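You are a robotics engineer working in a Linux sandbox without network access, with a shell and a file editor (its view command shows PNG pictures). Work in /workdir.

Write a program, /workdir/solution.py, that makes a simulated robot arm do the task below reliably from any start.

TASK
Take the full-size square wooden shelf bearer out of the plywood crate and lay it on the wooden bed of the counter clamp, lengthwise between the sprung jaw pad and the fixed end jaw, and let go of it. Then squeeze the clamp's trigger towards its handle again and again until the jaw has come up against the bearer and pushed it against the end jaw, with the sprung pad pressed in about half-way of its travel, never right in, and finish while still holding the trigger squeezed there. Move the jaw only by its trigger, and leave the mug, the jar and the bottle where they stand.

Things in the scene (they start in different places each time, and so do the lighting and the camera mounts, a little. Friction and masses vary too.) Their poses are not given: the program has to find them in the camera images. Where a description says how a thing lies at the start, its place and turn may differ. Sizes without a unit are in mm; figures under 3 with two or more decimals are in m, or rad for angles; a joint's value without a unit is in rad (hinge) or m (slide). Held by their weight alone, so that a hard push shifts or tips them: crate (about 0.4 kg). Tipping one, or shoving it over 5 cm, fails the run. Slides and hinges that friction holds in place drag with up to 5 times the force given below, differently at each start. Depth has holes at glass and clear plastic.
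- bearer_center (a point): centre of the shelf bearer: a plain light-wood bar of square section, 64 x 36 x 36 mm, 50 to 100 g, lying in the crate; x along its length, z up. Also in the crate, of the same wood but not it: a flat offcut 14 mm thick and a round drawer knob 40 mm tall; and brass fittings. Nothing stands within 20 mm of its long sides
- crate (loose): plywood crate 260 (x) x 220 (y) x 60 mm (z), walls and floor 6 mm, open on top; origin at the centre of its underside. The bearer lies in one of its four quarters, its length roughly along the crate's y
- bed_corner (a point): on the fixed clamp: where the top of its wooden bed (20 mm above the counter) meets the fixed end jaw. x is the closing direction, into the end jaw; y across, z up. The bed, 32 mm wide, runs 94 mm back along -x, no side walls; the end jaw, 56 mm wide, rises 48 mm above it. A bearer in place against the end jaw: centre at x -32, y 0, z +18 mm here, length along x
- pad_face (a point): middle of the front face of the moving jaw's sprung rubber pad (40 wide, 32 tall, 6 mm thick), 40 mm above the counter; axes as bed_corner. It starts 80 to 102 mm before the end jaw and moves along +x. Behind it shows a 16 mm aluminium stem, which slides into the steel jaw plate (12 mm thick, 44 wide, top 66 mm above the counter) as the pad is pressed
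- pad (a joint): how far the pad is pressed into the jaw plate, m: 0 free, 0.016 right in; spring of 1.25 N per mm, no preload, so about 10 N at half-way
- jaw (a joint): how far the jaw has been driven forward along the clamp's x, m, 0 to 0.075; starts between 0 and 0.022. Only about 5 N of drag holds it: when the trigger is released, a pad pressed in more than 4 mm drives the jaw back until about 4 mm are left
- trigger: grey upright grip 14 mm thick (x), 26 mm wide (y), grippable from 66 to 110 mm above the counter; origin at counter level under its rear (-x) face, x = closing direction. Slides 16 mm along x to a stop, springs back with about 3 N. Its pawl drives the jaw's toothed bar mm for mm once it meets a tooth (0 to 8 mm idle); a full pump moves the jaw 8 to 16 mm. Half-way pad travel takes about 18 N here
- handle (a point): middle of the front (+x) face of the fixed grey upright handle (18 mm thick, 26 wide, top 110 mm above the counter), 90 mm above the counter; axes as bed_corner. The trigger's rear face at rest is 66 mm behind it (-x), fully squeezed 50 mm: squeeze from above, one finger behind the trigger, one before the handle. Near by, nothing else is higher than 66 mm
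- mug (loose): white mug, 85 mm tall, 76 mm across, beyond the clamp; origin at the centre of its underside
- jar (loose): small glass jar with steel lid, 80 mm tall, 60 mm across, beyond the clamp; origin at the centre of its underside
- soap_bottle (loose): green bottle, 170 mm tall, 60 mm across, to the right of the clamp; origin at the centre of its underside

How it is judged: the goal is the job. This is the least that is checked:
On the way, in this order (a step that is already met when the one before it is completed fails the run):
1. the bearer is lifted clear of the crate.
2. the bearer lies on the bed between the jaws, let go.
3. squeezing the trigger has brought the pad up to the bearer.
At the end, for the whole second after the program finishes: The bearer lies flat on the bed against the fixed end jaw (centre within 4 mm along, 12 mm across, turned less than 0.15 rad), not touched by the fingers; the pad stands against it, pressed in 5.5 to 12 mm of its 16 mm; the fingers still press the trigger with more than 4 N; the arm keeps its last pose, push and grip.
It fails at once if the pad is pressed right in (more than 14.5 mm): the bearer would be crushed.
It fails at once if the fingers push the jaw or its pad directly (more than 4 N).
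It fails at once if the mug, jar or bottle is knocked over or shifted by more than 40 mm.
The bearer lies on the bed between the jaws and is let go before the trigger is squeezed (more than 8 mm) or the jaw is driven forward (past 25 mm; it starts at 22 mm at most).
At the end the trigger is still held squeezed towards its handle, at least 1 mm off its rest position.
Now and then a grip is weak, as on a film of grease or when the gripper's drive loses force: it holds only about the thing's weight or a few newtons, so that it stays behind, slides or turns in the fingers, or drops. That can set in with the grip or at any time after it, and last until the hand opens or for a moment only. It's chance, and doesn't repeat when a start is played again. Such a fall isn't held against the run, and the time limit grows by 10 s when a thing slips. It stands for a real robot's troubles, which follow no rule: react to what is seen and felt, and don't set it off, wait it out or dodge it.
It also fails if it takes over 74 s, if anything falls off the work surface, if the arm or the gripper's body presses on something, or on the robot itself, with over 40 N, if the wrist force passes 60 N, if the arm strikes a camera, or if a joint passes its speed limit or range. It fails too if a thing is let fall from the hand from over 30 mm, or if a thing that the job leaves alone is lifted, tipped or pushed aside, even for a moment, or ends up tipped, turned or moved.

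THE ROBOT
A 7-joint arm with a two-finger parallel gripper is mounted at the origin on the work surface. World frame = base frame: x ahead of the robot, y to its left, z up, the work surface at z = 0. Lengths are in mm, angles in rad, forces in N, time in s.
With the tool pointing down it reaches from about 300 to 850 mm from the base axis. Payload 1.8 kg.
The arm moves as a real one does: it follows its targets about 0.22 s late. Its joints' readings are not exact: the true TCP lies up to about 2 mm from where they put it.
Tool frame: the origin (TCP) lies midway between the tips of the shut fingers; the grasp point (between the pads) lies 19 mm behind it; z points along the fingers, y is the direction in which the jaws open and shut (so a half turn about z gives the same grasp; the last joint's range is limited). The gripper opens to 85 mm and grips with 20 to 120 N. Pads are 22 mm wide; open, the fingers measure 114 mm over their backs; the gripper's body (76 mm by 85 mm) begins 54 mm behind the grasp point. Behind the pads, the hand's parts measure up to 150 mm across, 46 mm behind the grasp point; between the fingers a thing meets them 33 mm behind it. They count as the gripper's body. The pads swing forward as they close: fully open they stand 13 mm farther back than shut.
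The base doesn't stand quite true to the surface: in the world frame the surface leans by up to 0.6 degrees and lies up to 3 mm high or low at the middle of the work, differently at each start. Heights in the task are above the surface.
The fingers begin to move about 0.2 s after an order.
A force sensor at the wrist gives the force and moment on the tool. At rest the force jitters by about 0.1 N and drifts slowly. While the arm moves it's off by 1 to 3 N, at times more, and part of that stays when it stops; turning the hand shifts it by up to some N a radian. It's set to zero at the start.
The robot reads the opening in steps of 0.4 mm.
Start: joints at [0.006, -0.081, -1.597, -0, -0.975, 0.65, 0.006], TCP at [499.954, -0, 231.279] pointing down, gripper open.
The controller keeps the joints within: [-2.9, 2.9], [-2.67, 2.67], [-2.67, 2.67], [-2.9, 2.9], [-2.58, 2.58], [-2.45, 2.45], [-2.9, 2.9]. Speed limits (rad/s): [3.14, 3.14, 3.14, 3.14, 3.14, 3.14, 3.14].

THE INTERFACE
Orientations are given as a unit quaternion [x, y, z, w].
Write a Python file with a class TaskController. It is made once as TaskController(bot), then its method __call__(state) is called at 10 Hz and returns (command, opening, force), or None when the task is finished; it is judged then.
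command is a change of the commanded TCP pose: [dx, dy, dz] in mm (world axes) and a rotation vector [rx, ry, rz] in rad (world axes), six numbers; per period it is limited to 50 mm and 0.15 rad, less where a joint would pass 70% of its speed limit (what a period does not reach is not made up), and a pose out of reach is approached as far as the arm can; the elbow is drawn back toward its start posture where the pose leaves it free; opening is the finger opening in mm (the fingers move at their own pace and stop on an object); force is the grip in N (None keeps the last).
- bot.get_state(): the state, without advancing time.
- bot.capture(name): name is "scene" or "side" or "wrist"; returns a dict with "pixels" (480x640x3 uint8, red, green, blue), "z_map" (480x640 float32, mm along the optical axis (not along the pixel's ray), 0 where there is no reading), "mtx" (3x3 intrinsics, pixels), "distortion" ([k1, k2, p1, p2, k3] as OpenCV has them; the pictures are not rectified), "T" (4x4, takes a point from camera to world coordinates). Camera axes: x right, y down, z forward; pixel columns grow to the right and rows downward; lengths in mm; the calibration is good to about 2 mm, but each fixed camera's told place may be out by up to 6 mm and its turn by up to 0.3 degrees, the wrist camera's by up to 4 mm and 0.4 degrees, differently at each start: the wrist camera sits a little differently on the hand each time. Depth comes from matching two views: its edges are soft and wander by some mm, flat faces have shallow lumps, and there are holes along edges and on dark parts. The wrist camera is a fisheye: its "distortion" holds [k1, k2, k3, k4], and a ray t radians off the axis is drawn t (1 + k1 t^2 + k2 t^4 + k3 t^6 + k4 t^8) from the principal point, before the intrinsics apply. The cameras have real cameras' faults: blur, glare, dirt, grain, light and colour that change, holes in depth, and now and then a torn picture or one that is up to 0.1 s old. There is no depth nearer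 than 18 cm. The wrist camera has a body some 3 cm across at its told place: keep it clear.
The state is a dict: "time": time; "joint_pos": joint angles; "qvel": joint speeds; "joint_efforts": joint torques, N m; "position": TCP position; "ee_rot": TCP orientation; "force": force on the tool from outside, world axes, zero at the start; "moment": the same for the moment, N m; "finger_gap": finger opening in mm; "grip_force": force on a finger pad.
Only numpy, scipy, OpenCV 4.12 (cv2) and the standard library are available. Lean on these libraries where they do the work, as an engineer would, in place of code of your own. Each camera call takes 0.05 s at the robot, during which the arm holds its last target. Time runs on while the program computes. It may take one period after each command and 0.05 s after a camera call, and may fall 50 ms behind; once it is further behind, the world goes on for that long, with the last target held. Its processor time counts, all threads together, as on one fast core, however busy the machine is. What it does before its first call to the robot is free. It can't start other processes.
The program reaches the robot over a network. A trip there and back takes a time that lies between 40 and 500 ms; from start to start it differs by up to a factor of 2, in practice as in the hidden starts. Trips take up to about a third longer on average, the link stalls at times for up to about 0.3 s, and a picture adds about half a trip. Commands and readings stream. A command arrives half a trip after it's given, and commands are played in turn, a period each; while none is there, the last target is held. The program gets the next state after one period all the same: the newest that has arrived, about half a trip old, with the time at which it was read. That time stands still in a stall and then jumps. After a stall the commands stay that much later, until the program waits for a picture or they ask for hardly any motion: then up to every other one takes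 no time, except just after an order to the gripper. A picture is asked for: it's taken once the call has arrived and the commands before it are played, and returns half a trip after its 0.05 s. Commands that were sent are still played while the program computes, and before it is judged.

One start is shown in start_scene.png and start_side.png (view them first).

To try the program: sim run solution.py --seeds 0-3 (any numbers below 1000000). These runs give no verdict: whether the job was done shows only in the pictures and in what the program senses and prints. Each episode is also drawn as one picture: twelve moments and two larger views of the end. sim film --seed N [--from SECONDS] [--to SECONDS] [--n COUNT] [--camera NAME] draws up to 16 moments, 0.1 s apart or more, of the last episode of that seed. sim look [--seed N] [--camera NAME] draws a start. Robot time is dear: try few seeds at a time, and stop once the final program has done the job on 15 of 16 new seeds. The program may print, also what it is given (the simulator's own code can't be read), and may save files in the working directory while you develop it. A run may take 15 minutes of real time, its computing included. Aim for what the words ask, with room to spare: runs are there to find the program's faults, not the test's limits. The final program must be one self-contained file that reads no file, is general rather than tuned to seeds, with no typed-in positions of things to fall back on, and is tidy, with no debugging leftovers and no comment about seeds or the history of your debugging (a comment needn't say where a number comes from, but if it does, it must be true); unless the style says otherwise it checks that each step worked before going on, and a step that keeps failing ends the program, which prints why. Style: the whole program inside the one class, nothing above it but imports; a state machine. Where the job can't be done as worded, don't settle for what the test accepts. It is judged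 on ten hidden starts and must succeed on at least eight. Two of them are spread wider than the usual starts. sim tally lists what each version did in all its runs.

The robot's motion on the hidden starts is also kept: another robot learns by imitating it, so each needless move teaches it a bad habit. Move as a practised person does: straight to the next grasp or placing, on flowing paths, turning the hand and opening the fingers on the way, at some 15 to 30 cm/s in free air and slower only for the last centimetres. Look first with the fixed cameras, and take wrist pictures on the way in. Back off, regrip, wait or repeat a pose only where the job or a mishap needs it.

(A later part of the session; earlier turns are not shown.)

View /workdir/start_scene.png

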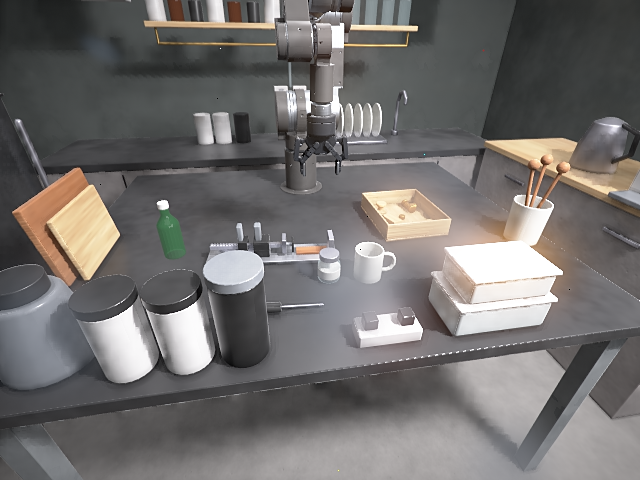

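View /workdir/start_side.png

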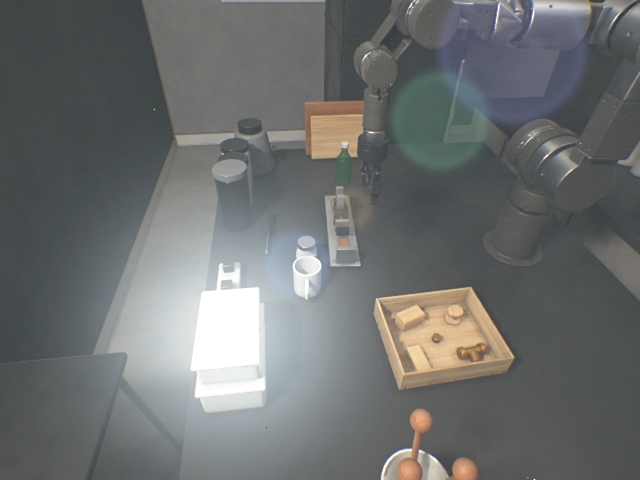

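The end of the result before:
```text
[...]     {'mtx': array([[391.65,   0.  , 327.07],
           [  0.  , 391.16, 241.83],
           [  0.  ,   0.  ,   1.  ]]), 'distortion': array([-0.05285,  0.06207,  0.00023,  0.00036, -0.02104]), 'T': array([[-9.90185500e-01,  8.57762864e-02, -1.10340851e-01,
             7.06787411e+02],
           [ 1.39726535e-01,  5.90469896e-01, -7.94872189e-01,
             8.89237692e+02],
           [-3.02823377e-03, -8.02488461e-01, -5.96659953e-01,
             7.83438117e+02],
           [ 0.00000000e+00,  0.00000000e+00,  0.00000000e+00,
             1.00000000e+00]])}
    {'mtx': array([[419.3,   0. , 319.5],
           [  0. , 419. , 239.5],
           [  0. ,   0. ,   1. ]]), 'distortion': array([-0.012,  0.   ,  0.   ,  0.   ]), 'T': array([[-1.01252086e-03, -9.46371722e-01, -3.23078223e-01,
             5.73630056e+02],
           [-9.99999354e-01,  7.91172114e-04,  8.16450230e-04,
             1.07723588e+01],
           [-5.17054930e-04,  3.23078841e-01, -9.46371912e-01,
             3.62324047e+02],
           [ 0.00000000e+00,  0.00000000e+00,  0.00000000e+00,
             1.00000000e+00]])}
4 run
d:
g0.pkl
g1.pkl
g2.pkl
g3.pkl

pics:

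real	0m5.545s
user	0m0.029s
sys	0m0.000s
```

```bash
cd /workdir; cat > v.py <<'E'
import pickle,cv2,numpy as np,sys
for k in range(4):
    g=pickle.load(open(f'd/g{k}.pkl','rb'))
    rows=[]
    for c in('scene','side','wrist'):
        z=g[c]['z_map']; zc=cv2.applyColorMap(((z%256)).astype(np.uint8),cv2.COLORMAP_TURBO); zc[z==0]=0
        rows.append(np.vstack([g[c]['pixels'][...,::-1],zc]))
        print(k,c,g[c]['T'][:3,3].round())
    cv2.imwrite(f'pics/g{k}.png',np.hstack(rows))
E
python3 v.py; ls -R . | head -50; sim look --seed 1 --camera wrist; sim tally
```

View /workdir/pics/g0.png

View /workdir/pics/g1.png

View /workdir/pics/g3.png

```text
0 scene [1365. -151.  550.]
0 side [707. 889. 783.]
0 wrist [574.  11. 362.]
1 scene [1370. -137.  543.]
1 side [730. 880. 825.]
1 wrist [574.  11. 363.]
2 scene [1352. -143.  560.]
2 side [735. 863. 789.]
2 wrist [577.  11. 370.]
3 scene [1359. -164.  515.]
3 side [741. 883. 795.]
3 wrist [574.  11. 363.]
.:
d
grab.py
pics
start_scene.png
start_side.png
v.py

./d:
g0.pkl
g1.pkl
g2.pkl
g3.pkl

./pics:
g0.png
g1.png
g2.png
g3.png
picture: /workdir/pics/look_1.png
version 1, grab.py: 4 runs, on seeds 0-3; peak wrist force 1 N, highest fall 0 mm, largest shift of a thing to be left alone 0 mm
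The program as it stands hasn't run.
```

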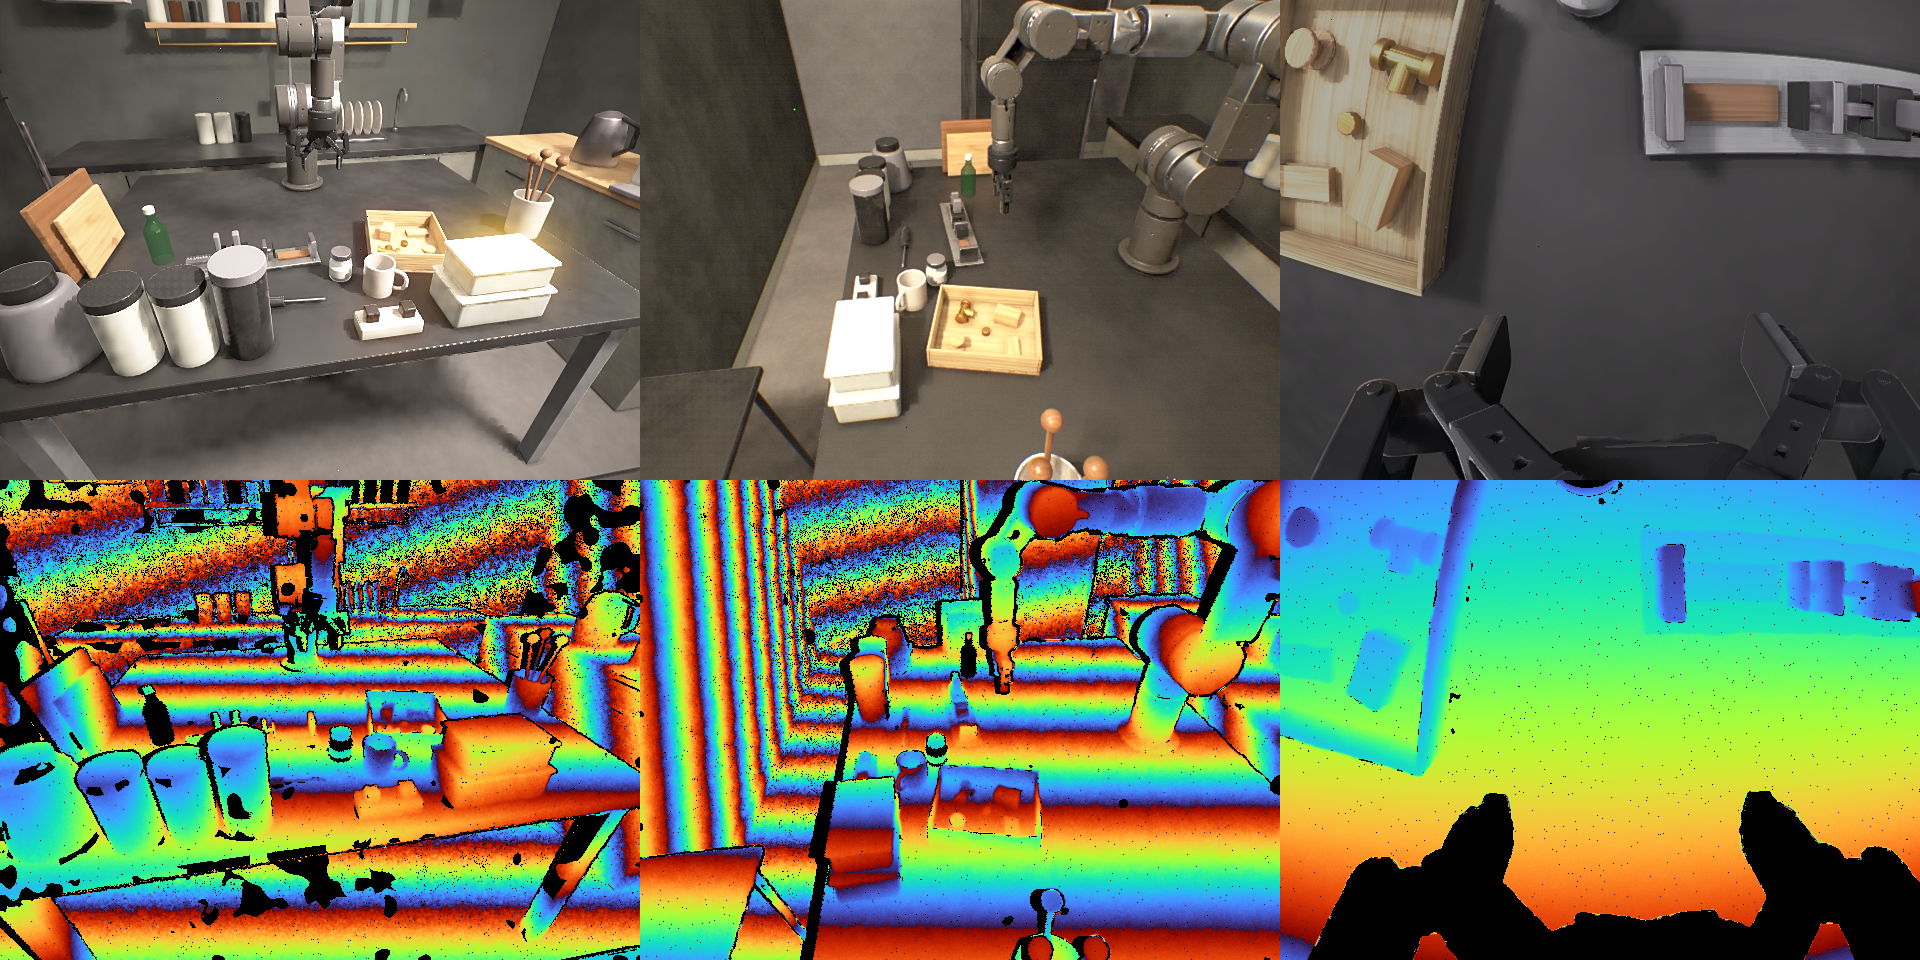

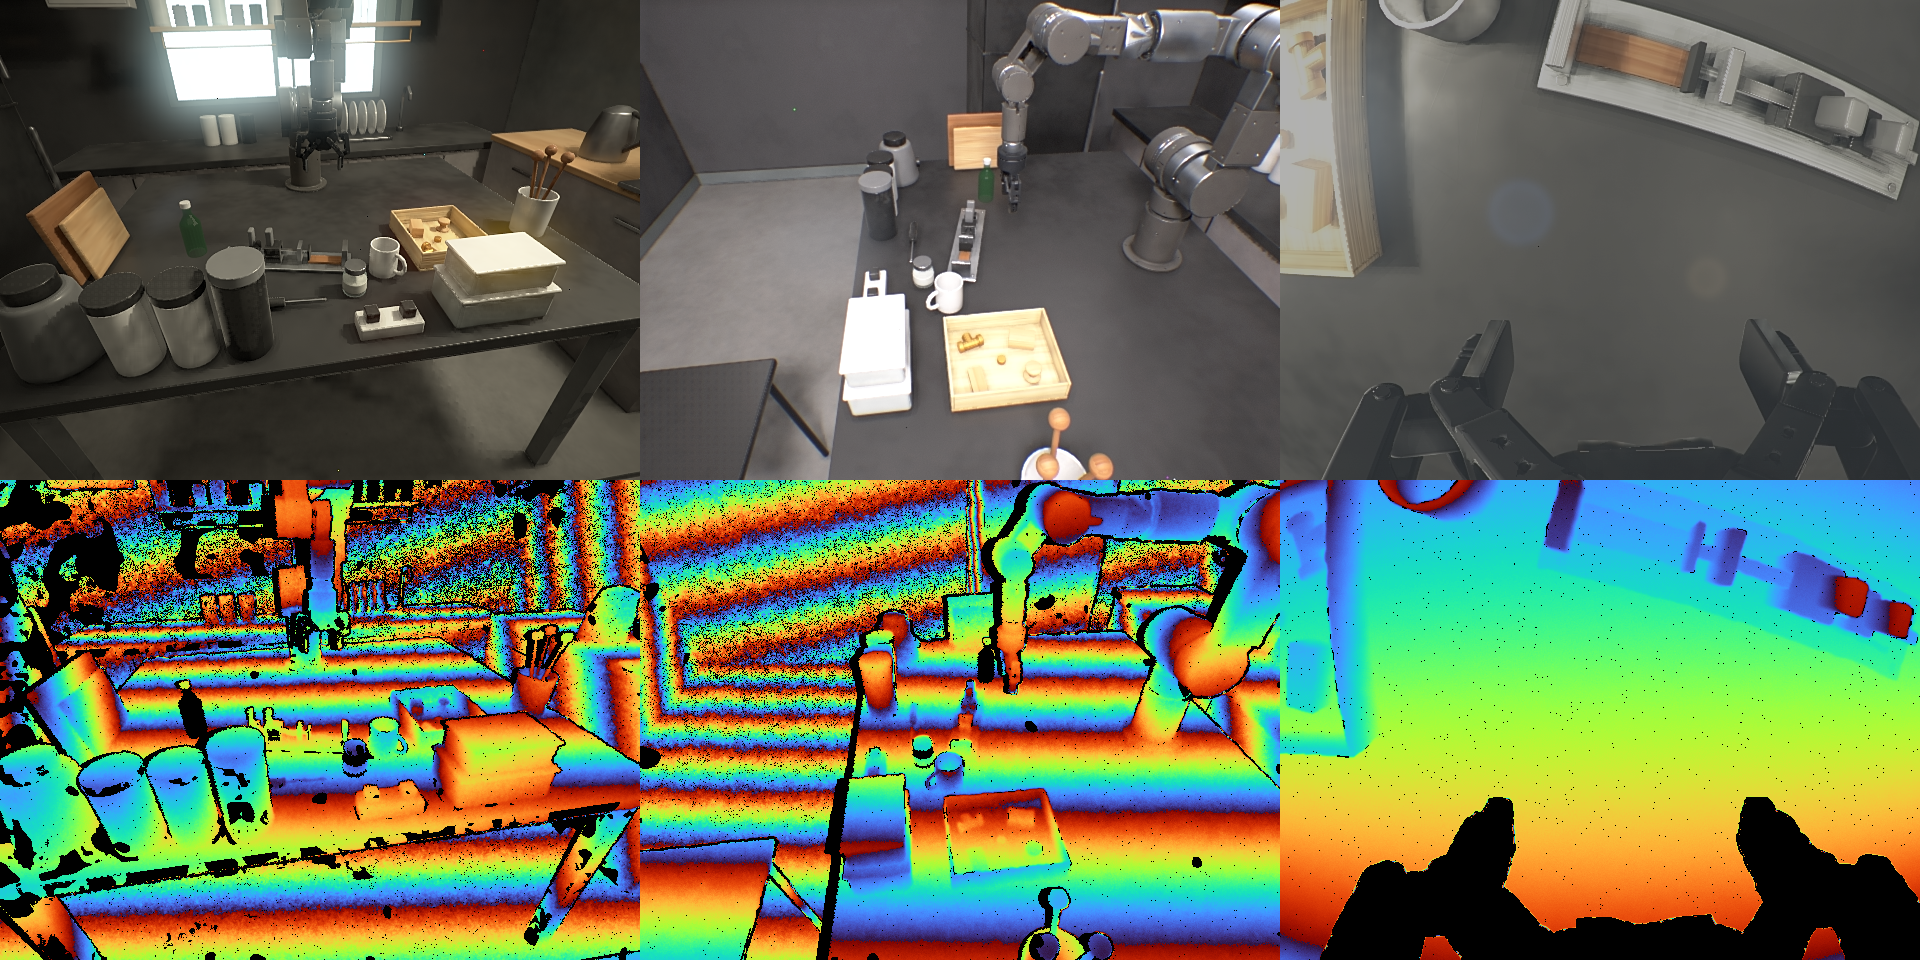

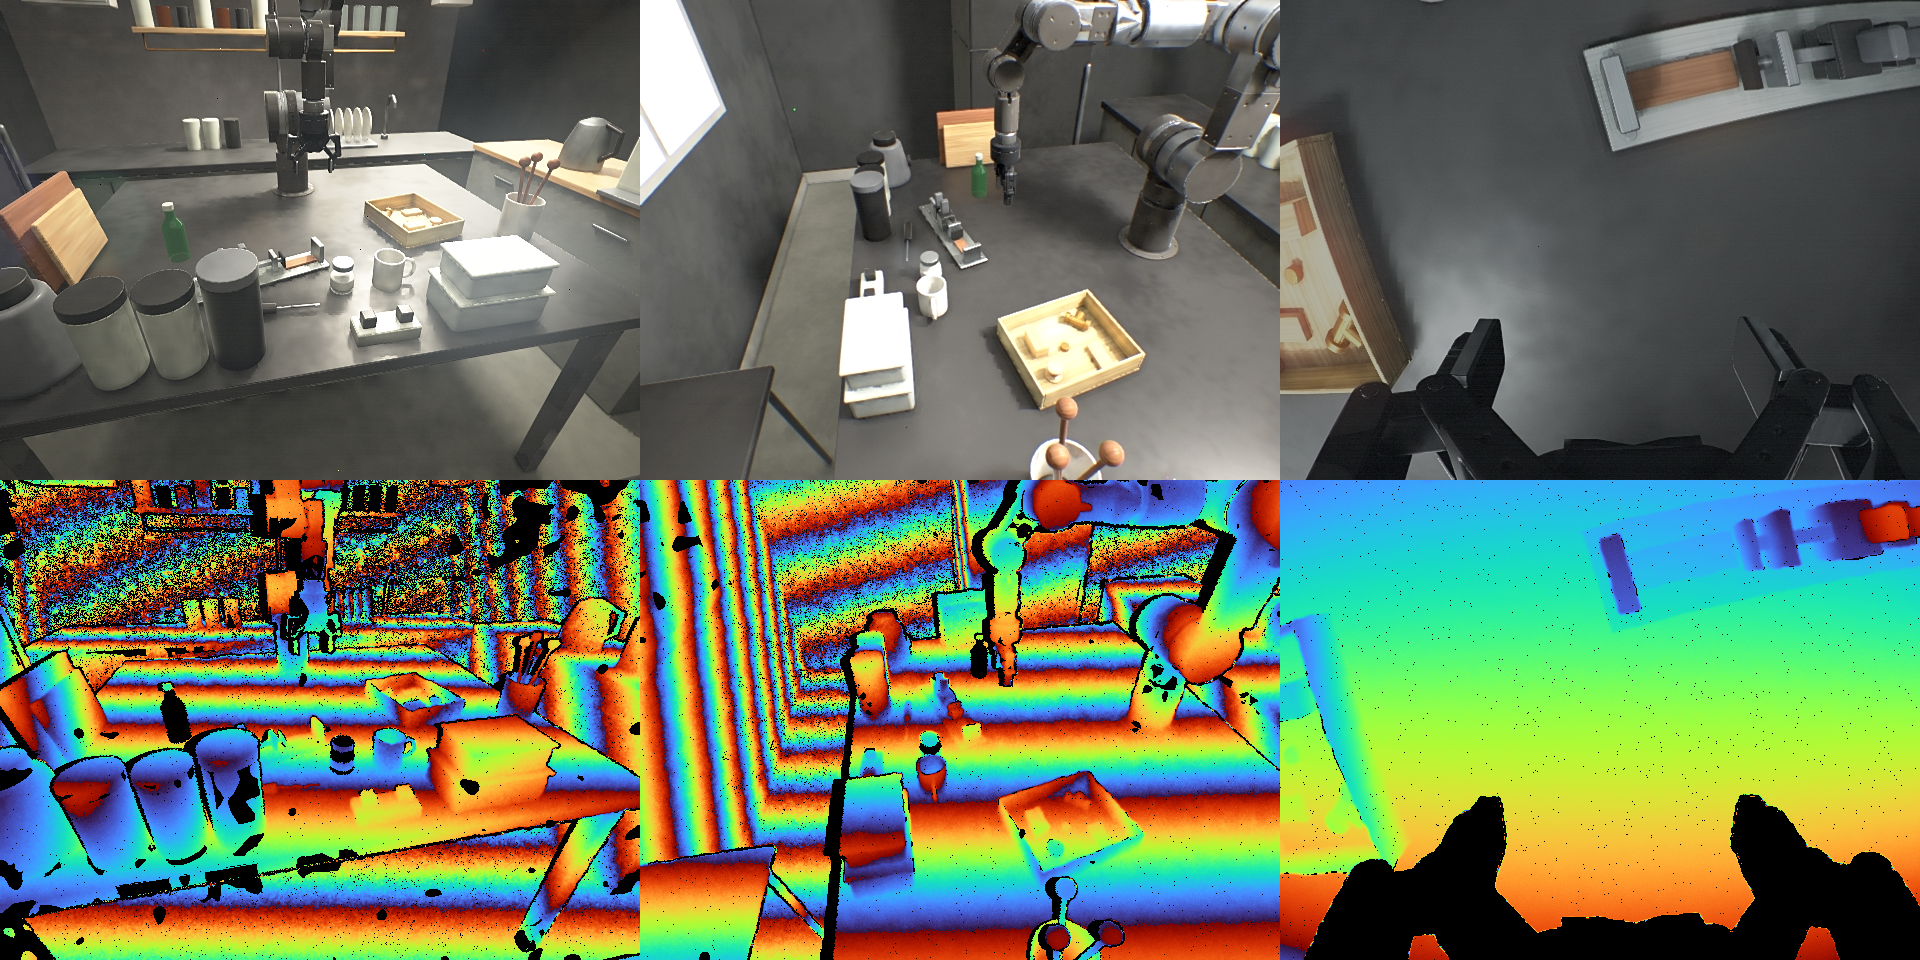

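```bash
cd /workdir; cat > lib.py <<'E'
import pickle,cv2,numpy as np
def rays(c,fish):
    u,v=np.meshgrid(np.arange(640.),np.arange(480.))
    p=np.stack([u,v],-1).reshape(-1,1,2)
    if fish: r=cv2.fisheye.undistortPoints(p,c['mtx'],np.array(c['distortion'][:4]))
    else: r=cv2.undistortPoints(p,c['mtx'],np.array(c['distortion']))
    return np.concatenate([r.reshape(480,640,2),np.ones((480,640,1))],-1)
def cloud(c,fish):
    P=rays(c,fish)*c['z_map'][...,None]
    W=P@c['T'][:3,:3].T+c['T'][:3,3]
    ok=c['z_map']>0
    return W[ok],c['pixels'][ok]
def top(P,C,x0,x1,y0,y1,res,zmax=130,r=1):
    m=(P[:,0]>x0)&(P[:,0]<x1)&(P[:,1]>y0)&(P[:,1]<y1)&(P[:,2]<zmax+60)&(P[:,2]>-20)
    P=P[m];C=C[m];o=np.argsort(P[:,2]);P=P[o];C=C[o]
    H=int((x1-x0)/res)+1;W=int((y1-y0)/res)+1
    i=((x1-P[:,0])/res).astype(int);j=((y1-P[:,1])/res).astype(int)
    im=np.zeros((H+r,W+r,3),np.uint8);z=np.full((H+r,W+r),-99.)
    for a in range(r):
      for b in range(r):
        k=P[:,2]>z[i+a,j+b]
        im[i[k]+a,j[k]+b]=C[k][:,::-1];z[i[k]+a,j[k]+b]=P[k,2]
    zc=cv2.applyColorMap(np.clip((z+10)/(zmax+10)*255,0,255).astype(np.uint8),cv2.COLORMAP_TURBO);zc[z<-90]=0
    return im,zc
E
cat > v2.py <<'E'
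from lib import *
for k in (1,3):
    g=pickle.load(open(f'd/g{k}.pkl','rb'))
    rows=[]
    for c in('scene','side','wrist'):
        P,C=cloud(g[c],c=='wrist')
        rows.append(np.hstack(top(P,C,250,850,-450,550,1.1,r=3)))
    cv2.imwrite(f'pics/t{k}.png',np.vstack(rows))
E
python3 v2.py
```

View /workdir/pics/t1.png

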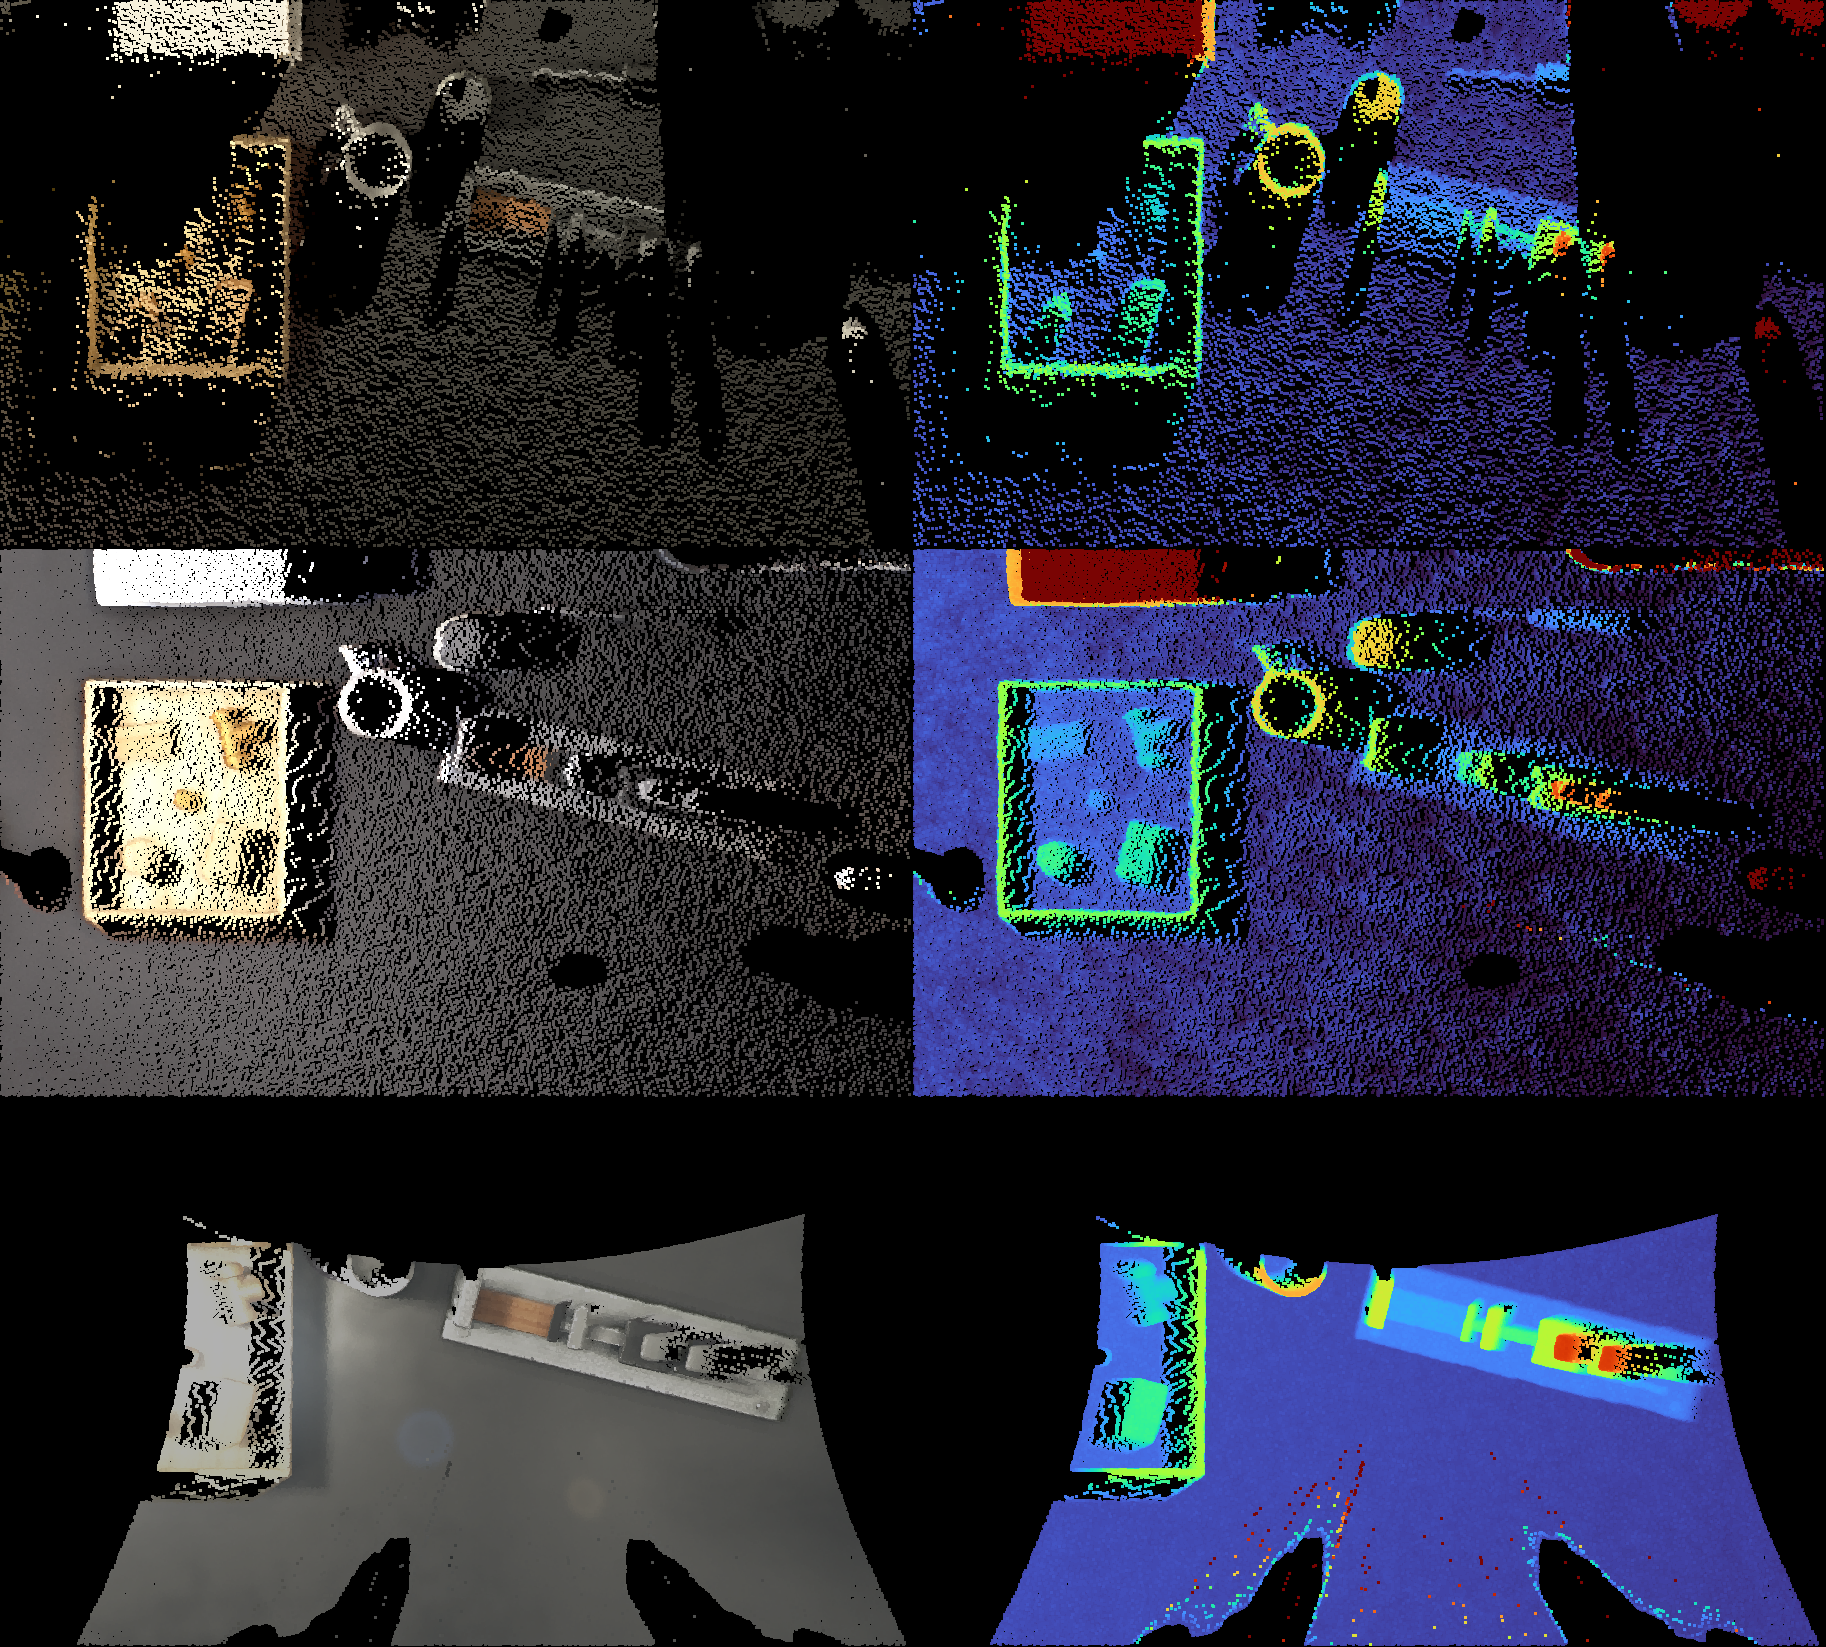

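```bash
cd /workdir; cat > v3.py <<'E'
from lib import *
rows=[]
for k in (1,2,3):
    g=pickle.load(open(f'd/g{k}.pkl','rb'))
    P,C=cloud(g['wrist'],1)
    m=(abs(P[:,2])<8);A=np.c_[P[m,:2],np.ones(m.sum())]
    for i in range(4):
        co=np.linalg.lstsq(A,P[m,2],rcond=None)[0]; h=P[:,2]-P[:,:2]@co[:2]-co[2]; m=abs(h)<2;A=np.c_[P[m,:2],np.ones(m.sum())]
    print(co,h[m].std()); P[:,2]=h
    m=(h>5)&(h<14)&(P[:,1]<100)&(P[:,0]>450)
    im=np.zeros((1000,1000),np.uint8); im[(P[m,0]/2).astype(int),(P[m,1]/2+500).astype(int)]=1
    im=cv2.morphologyEx(im,cv2.MORPH_OPEN,np.ones((2,2)))
    b=(h>17)&(h<23)&(C[:,0]>C[:,2]*1.3)&(P[:,1]<110)
    r=cv2.minAreaRect(P[b,:2].astype(np.float32));print(r)
    e=(h>62)&(h<120)&(P[:,1]<110)&(P[:,0]>480)&(abs(P[:,0]-r[0][0])<80)
    c=np.array(r[0]); top_=P[(h>104)&(h<115)&(P[:,0]>500),:2].mean(0)
    d=c-top_;d/=np.linalg.norm(d);print(d)
    Q=np.c_[(P[:,:2]-c)@[d[1],-d[0]],(P[:,:2]-c)@d,h]
    a,bb=top(Q,C,-60,60,-320,100,0.35,r=4)
    s=abs(Q[:,0])<8
    pr=np.zeros((400,a.shape[1],3),np.uint8)
    for x in range(-320,100,10): cv2.line(pr,(int((100-x)/.35),0),(int((100-x)/.35),400),(60,60,60) if x%50 else (0,120,0))
    for z in range(0,130,10): cv2.line(pr,(0,int(390-z/.35)),(2000,int(390-z/.35)),(60,60,60) if z%50 else (0,120,0))
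    q=Q[s&(Q[:,1]>-320)&(Q[:,1]<100)&(h<130)&(h>-2)]
    pr[(390-q[:,2]/.35).astype(int),((100-q[:,1])/.35).astype(int)]=255
    if k==1: rows+=[a,bb,pr]
    if k==2: rows+=[bb,pr]
cv2.imwrite('pics/c.png',np.vstack(rows))
E
python3 v3.py
```

View /workdir/pics/c.png

```text
[ 0.00164385  0.00394098 -1.46873983] 0.7468878219243267
((614.4066772460938, -15.770549774169922), (86.78350067138672, 32.752784729003906), 76.06964111328125)
[0.25034542 0.96815658]
[-1.76384963e-03  1.15601722e-02  6.62191283e+00] 0.7594172722240827
((472.8329772949219, 47.32803726196289), (66.87242126464844, 27.59197425842285), 74.28500366210938)
[nan nan]
[-1.03156753e-02  1.38843853e-03  6.98950867e+00] 0.7510416263257256
((595.376708984375, -58.27044677734375), (32.126712799072266, 90.4424819946289), 15.562768936157227)
[-0.27370584  0.96181345]
/workdir/v3.py:16: RuntimeWarning: Mean of empty slice.
  c=np.array(r[0]); top_=P[(h>104)&(h<115)&(P[:,0]>500),:2].mean(0)
numpy/_core/_methods.py:136: RuntimeWarning: invalid value encountered in divide
  ret = um.true_divide(
```

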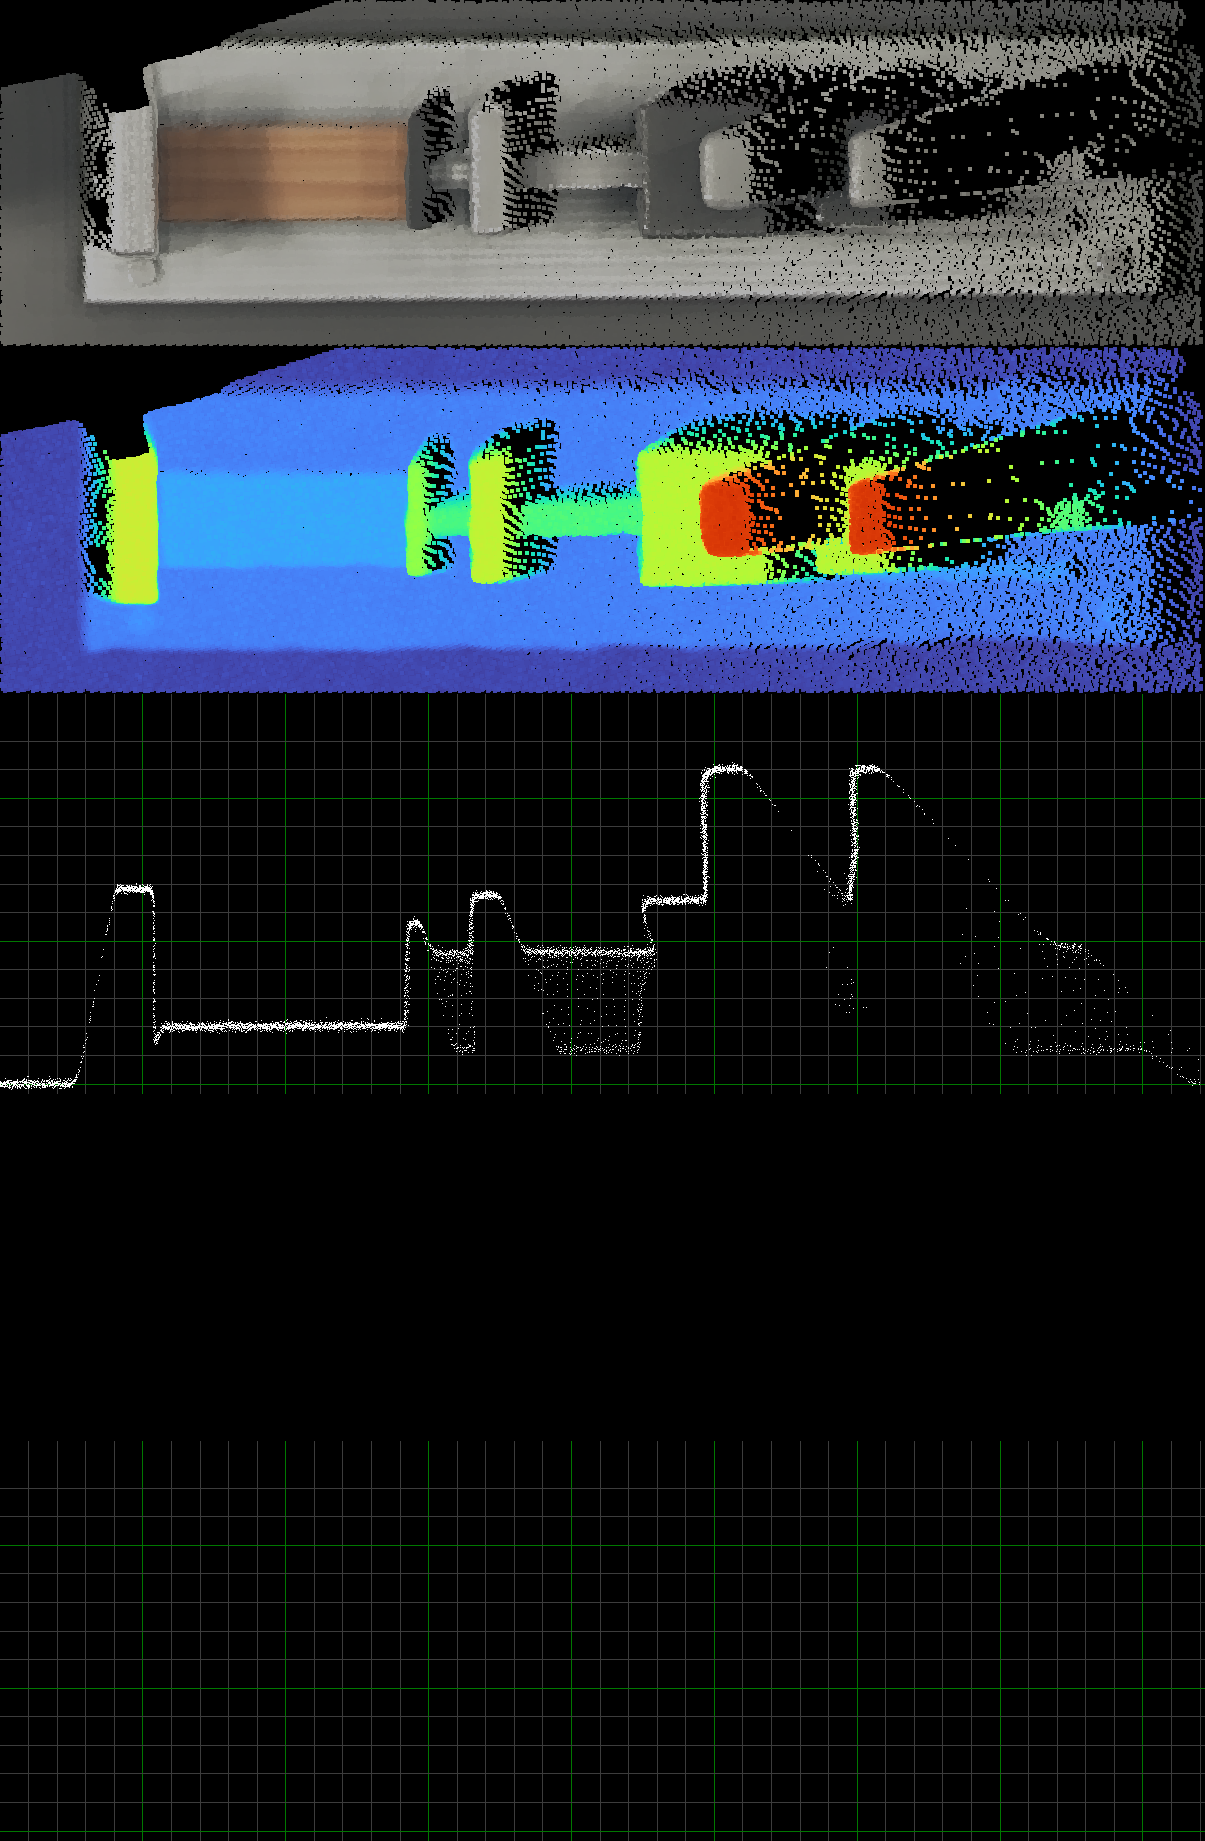

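```bash
cd /workdir; cat > solution.py <<'E'
import cv2
import numpy as np
from scipy.optimize import least_squares
from scipy.spatial.transform import Rotation


class TaskController:
    PERIOD = 0.1
    WORK_AREA = (200.0, 860.0, -560.0, 620.0)

    # Shapes as boxes (x0, x1, half width, top), in their own frames, standing on z = 0.
    BEARER = [(-32, 32, 18, 36)]
    CLAMP = [(-350, 24, 45, 12), (-94, 0, 16, 20), (0, 14, 28, 68), (-262, -170, 23, 64),
             (-210, -192, 13, 110), (-258, -244, 13, 110)]

    def __init__(self, bot):
        self.bot = bot
        self.rays = {}
        self.surface = {}

    def _cloud(self, name):
        shot = self.bot.capture(name)
        step = 2 if name == "wrist" else 1
        if name not in self.rays:
            pixels = np.mgrid[0:480:step, 0:640:step][::-1].transpose(1, 2, 0).astype(np.float32)
            undistort = cv2.fisheye.undistortPoints if name == "wrist" else cv2.undistortPoints
            flat = undistort(pixels.reshape(-1, 1, 2), shot["mtx"], np.asarray(shot["distortion"], float))
            self.rays[name] = np.dstack([flat.reshape(pixels.shape), np.ones(pixels.shape[:2], np.float32)])
        depth = shot["z_map"]
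        kernel = np.ones((3, 3), np.uint8)
        nearest = cv2.erode(np.where(depth > 0, depth, np.inf).astype(np.float32), kernel)
        smooth = cv2.dilate(depth, kernel) - nearest < 0.025 * depth
        keep = (smooth & (depth > 0))[::step, ::step]
        points = self.rays[name][keep] * depth[::step, ::step][keep][:, None]
        points = points @ shot["T"][:3, :3].T + shot["T"][:3, 3]
        x0, x1, y0, y1 = self.WORK_AREA
        x, y, z = points.T
        points = points[(x > x0) & (x < x1) & (y > y0) & (y < y1) & (z > -25) & (z < 200)]
        if name not in self.surface:
            self.surface[name] = self._fit_surface(points[::7])
        points[:, 2] -= points[:, :2] @ self.surface[name][:2] + self.surface[name][2]
        return points

    @staticmethod
    def _fit_surface(points):
        design = np.c_[points[:, :2], np.ones(len(points))]
        plane = np.array([0, 0, np.median(points[points[:, 2] < 15, 2])])
        for band in (8, 5, 3, 2.5, 2.5):
            near = np.abs(points[:, 2] - design @ plane) < band
            plane = np.linalg.lstsq(design[near], points[near, 2], rcond=None)[0]
        return plane

    @staticmethod
    def _turn(yaw):
        return np.array([[np.cos(yaw), -np.sin(yaw)], [np.sin(yaw), np.cos(yaw)]])

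    def _local(self, points, pose):
        return np.c_[(points[:, :2] - pose[:2]) @ self._turn(pose[3]), points[:, 2] - pose[2]]

    def _match(self, points, boxes, ground, cell, yaws, margin):
        """Best (score, pose) of a shape seen from above, ringed by a margin of ground."""
        x0, x1 = min(b[0] for b in boxes) - margin, max(b[1] for b in boxes) + margin
        half = max(b[2] for b in boxes) + margin
        reach = int(np.hypot((x1 - x0) / 2, half) / cell) + 1
        corner = points[:, :2].min(0)
        index = ((points[:, :2] - corner) / cell).astype(int)
        heights = np.full(index.max(0) + 1, -1e3, np.float32)
        np.maximum.at(heights, tuple(index.T), points[:, 2].astype(np.float32))
        levels = sorted({0, *(b[3] for b in boxes)})
        agree = [np.where(heights > -1e3, 1.5 * np.exp(-((heights - ground - 1 - z) / 6) ** 2) - 0.5, 0).astype(np.float32)
                 for z in levels]
        grid = np.mgrid[-reach:reach + 1, -reach:reach + 1].transpose(1, 2, 0) * cell
        middle = np.array([(x0 + x1) / 2, 0])
        best = (-np.inf, None)
        for yaw in yaws:
            x, y = (grid @ self._turn(yaw) + middle).transpose(2, 0, 1)
            top = np.where((x > x0) & (x < x1) & (np.abs(y) < half), 0, -1)
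            for a, b, w, z in boxes:
                top[(x > a) & (x < b) & (np.abs(y) < w)] = z
            score = sum(cv2.filter2D(fit, -1, np.float32((top == z) / max(1, np.sum(top == z))),
                                     borderType=cv2.BORDER_CONSTANT) for z, fit in zip(levels, agree)) / len(levels)
            peak = np.unravel_index(score.argmax(), score.shape)
            if score[peak] > best[0]:
                xy = corner + (np.array(peak) + 0.5) * cell - self._turn(yaw) @ middle
                best = (float(score[peak]), np.array([*xy, ground, yaw]))
        return best
E
cat > t1.py <<'E'
from lib import *
import time,glob
from solution import TaskController as T
class B:
    def __init__(s,g): s.g=g
    def capture(s,n): return s.g[n]
cv2.setNumThreads(1)
ims=[]
for k in range(4):
    g=pickle.load(open(f'd/g{k}.pkl','rb')); t=T(B(g)); t0=time.process_time()
    cl={n:t._cloud(n) for n in('side','scene','wrist')}; P=np.vstack(list(cl.values())); t1=time.process_time()
    P=P[P[:,2]<125]
    c=t._match(P,[(-350,24,45,12),(-94,0,16,20),(0,14,28,66),(-262,-170,23,66),(-258,-192,13,110)],0,7,np.radians(np.arange(0,360,6)),14);t2=time.process_time()
    cr=t._match(P,[(-134,134,114,60),(-120,120,100,6)],0,8,np.radians(np.arange(0,180,5)),16);t3=time.process_time()
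    L=t._local(cl['side'],cr[1]); Q=cl['side'][(abs(L[:,0])<125)&(abs(L[:,1])<105)]
    b=t._match(Q,t.BEARER,6,3,np.radians(np.arange(0,180,7.5)),12);t4=time.process_time()
    print(k,[round(x,2) for x in np.diff([t0,t1,t2,t3,t4])],*[(round(a,2),p.round(2)) for a,p in(c,cr,b)],sep='\n  ')
    im=top(P,np.zeros((len(P),3),np.uint8),250,850,-450,550,1.1,r=3)[1]
    for p,bx in((c[1],t.CLAMP),(cr[1],[(-130,130,110,0)]),(b[1],t.BEARER)):
        for a,bb,w,z in bx:
            q=np.array([[a,-w],[bb,-w],[bb,w],[a,w]])@t._turn(p[3]).T+p[:2]
            cv2.polylines(im,[np.c_[(550-q[:,1])/1.1,(850-q[:,0])/1.1].astype(np.int32)],True,(255,255,255))
    ims.append(im)
cv2.imwrite('pics/m.png',np.vstack([np.hstack(ims[:2]),np.hstack(ims[2:])]))
E
python3 t1.py
```

View /workdir/pics/m.png

```text
0
  [np.float64(0.26), np.float64(0.62), np.float64(0.11), np.float64(0.04)]
  (0.42, array([581.51, -43.5 ,   0.  ,   1.57]))
  (0.43, array([572.01, 244.  ,   0.  ,   2.88]))
  (0.39, array([511.84, 211.1 ,   6.  ,   2.62]))
1
  [np.float64(0.26), np.float64(0.62), np.float64(0.11), np.float64(0.03)]
  (0.44, array([622.39,  36.97,   0.  ,   1.36]))
  (0.37, array([572.  , 348.03,   0.  ,   0.  ]))
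  (0.45, array([517.51, 304.54,   6.  ,   2.88]))
2
  [np.float64(0.25), np.float64(0.63), np.float64(0.11), np.float64(0.04)]
  (0.44, array([491.87,  95.52,   0.  ,   1.26]))
  (0.36, array([396.  , 372.  ,   0.  ,   0.61]))
  (0.48, array([365.54, 297.61,   6.  ,   0.39]))
3
  [np.float64(0.24), np.float64(0.62), np.float64(0.11), np.float64(0.03)]
  (0.41, array([573.13,  -9.45,   0.  ,   1.88]))
  (0.34, array([4.2000e+02, 3.5603e+02, 0.0000e+00, 1.7000e-01]))
  (0.49, array([484.69, 335.17,   6.  ,   1.7 ]))
```

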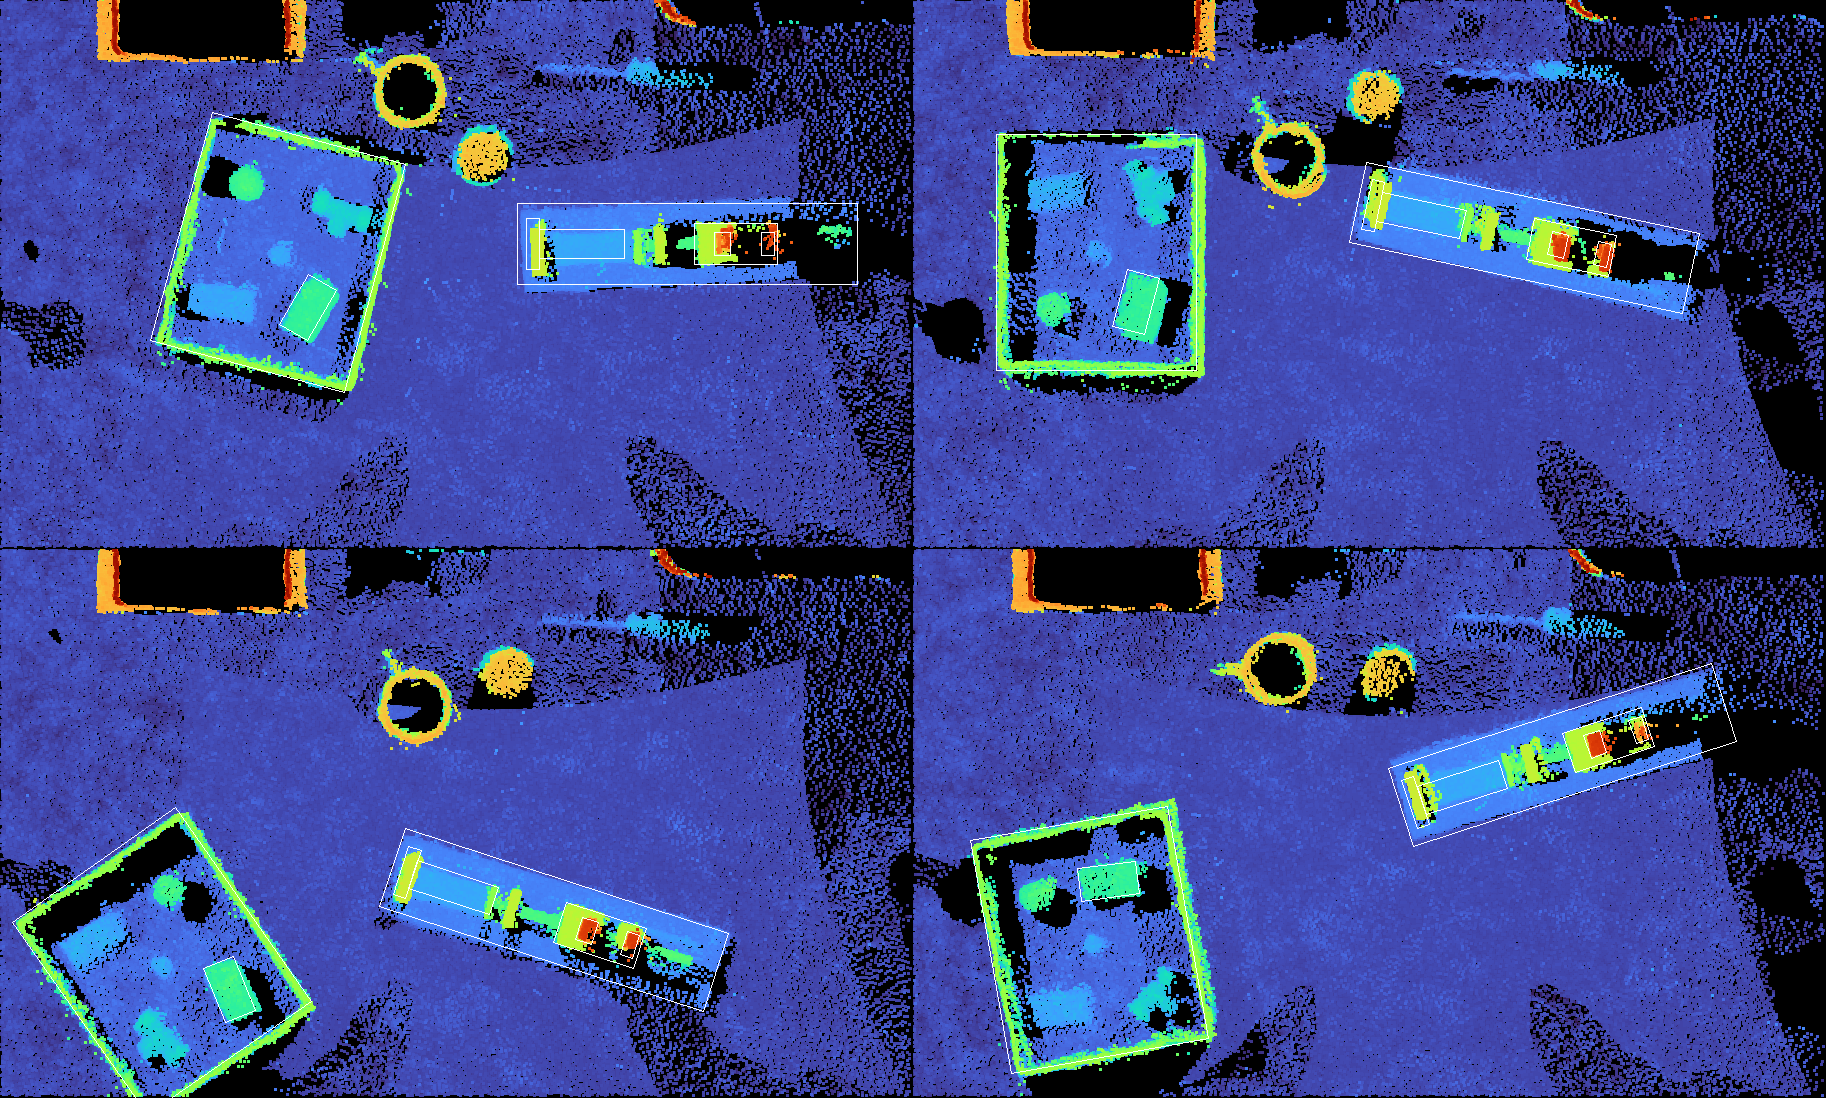

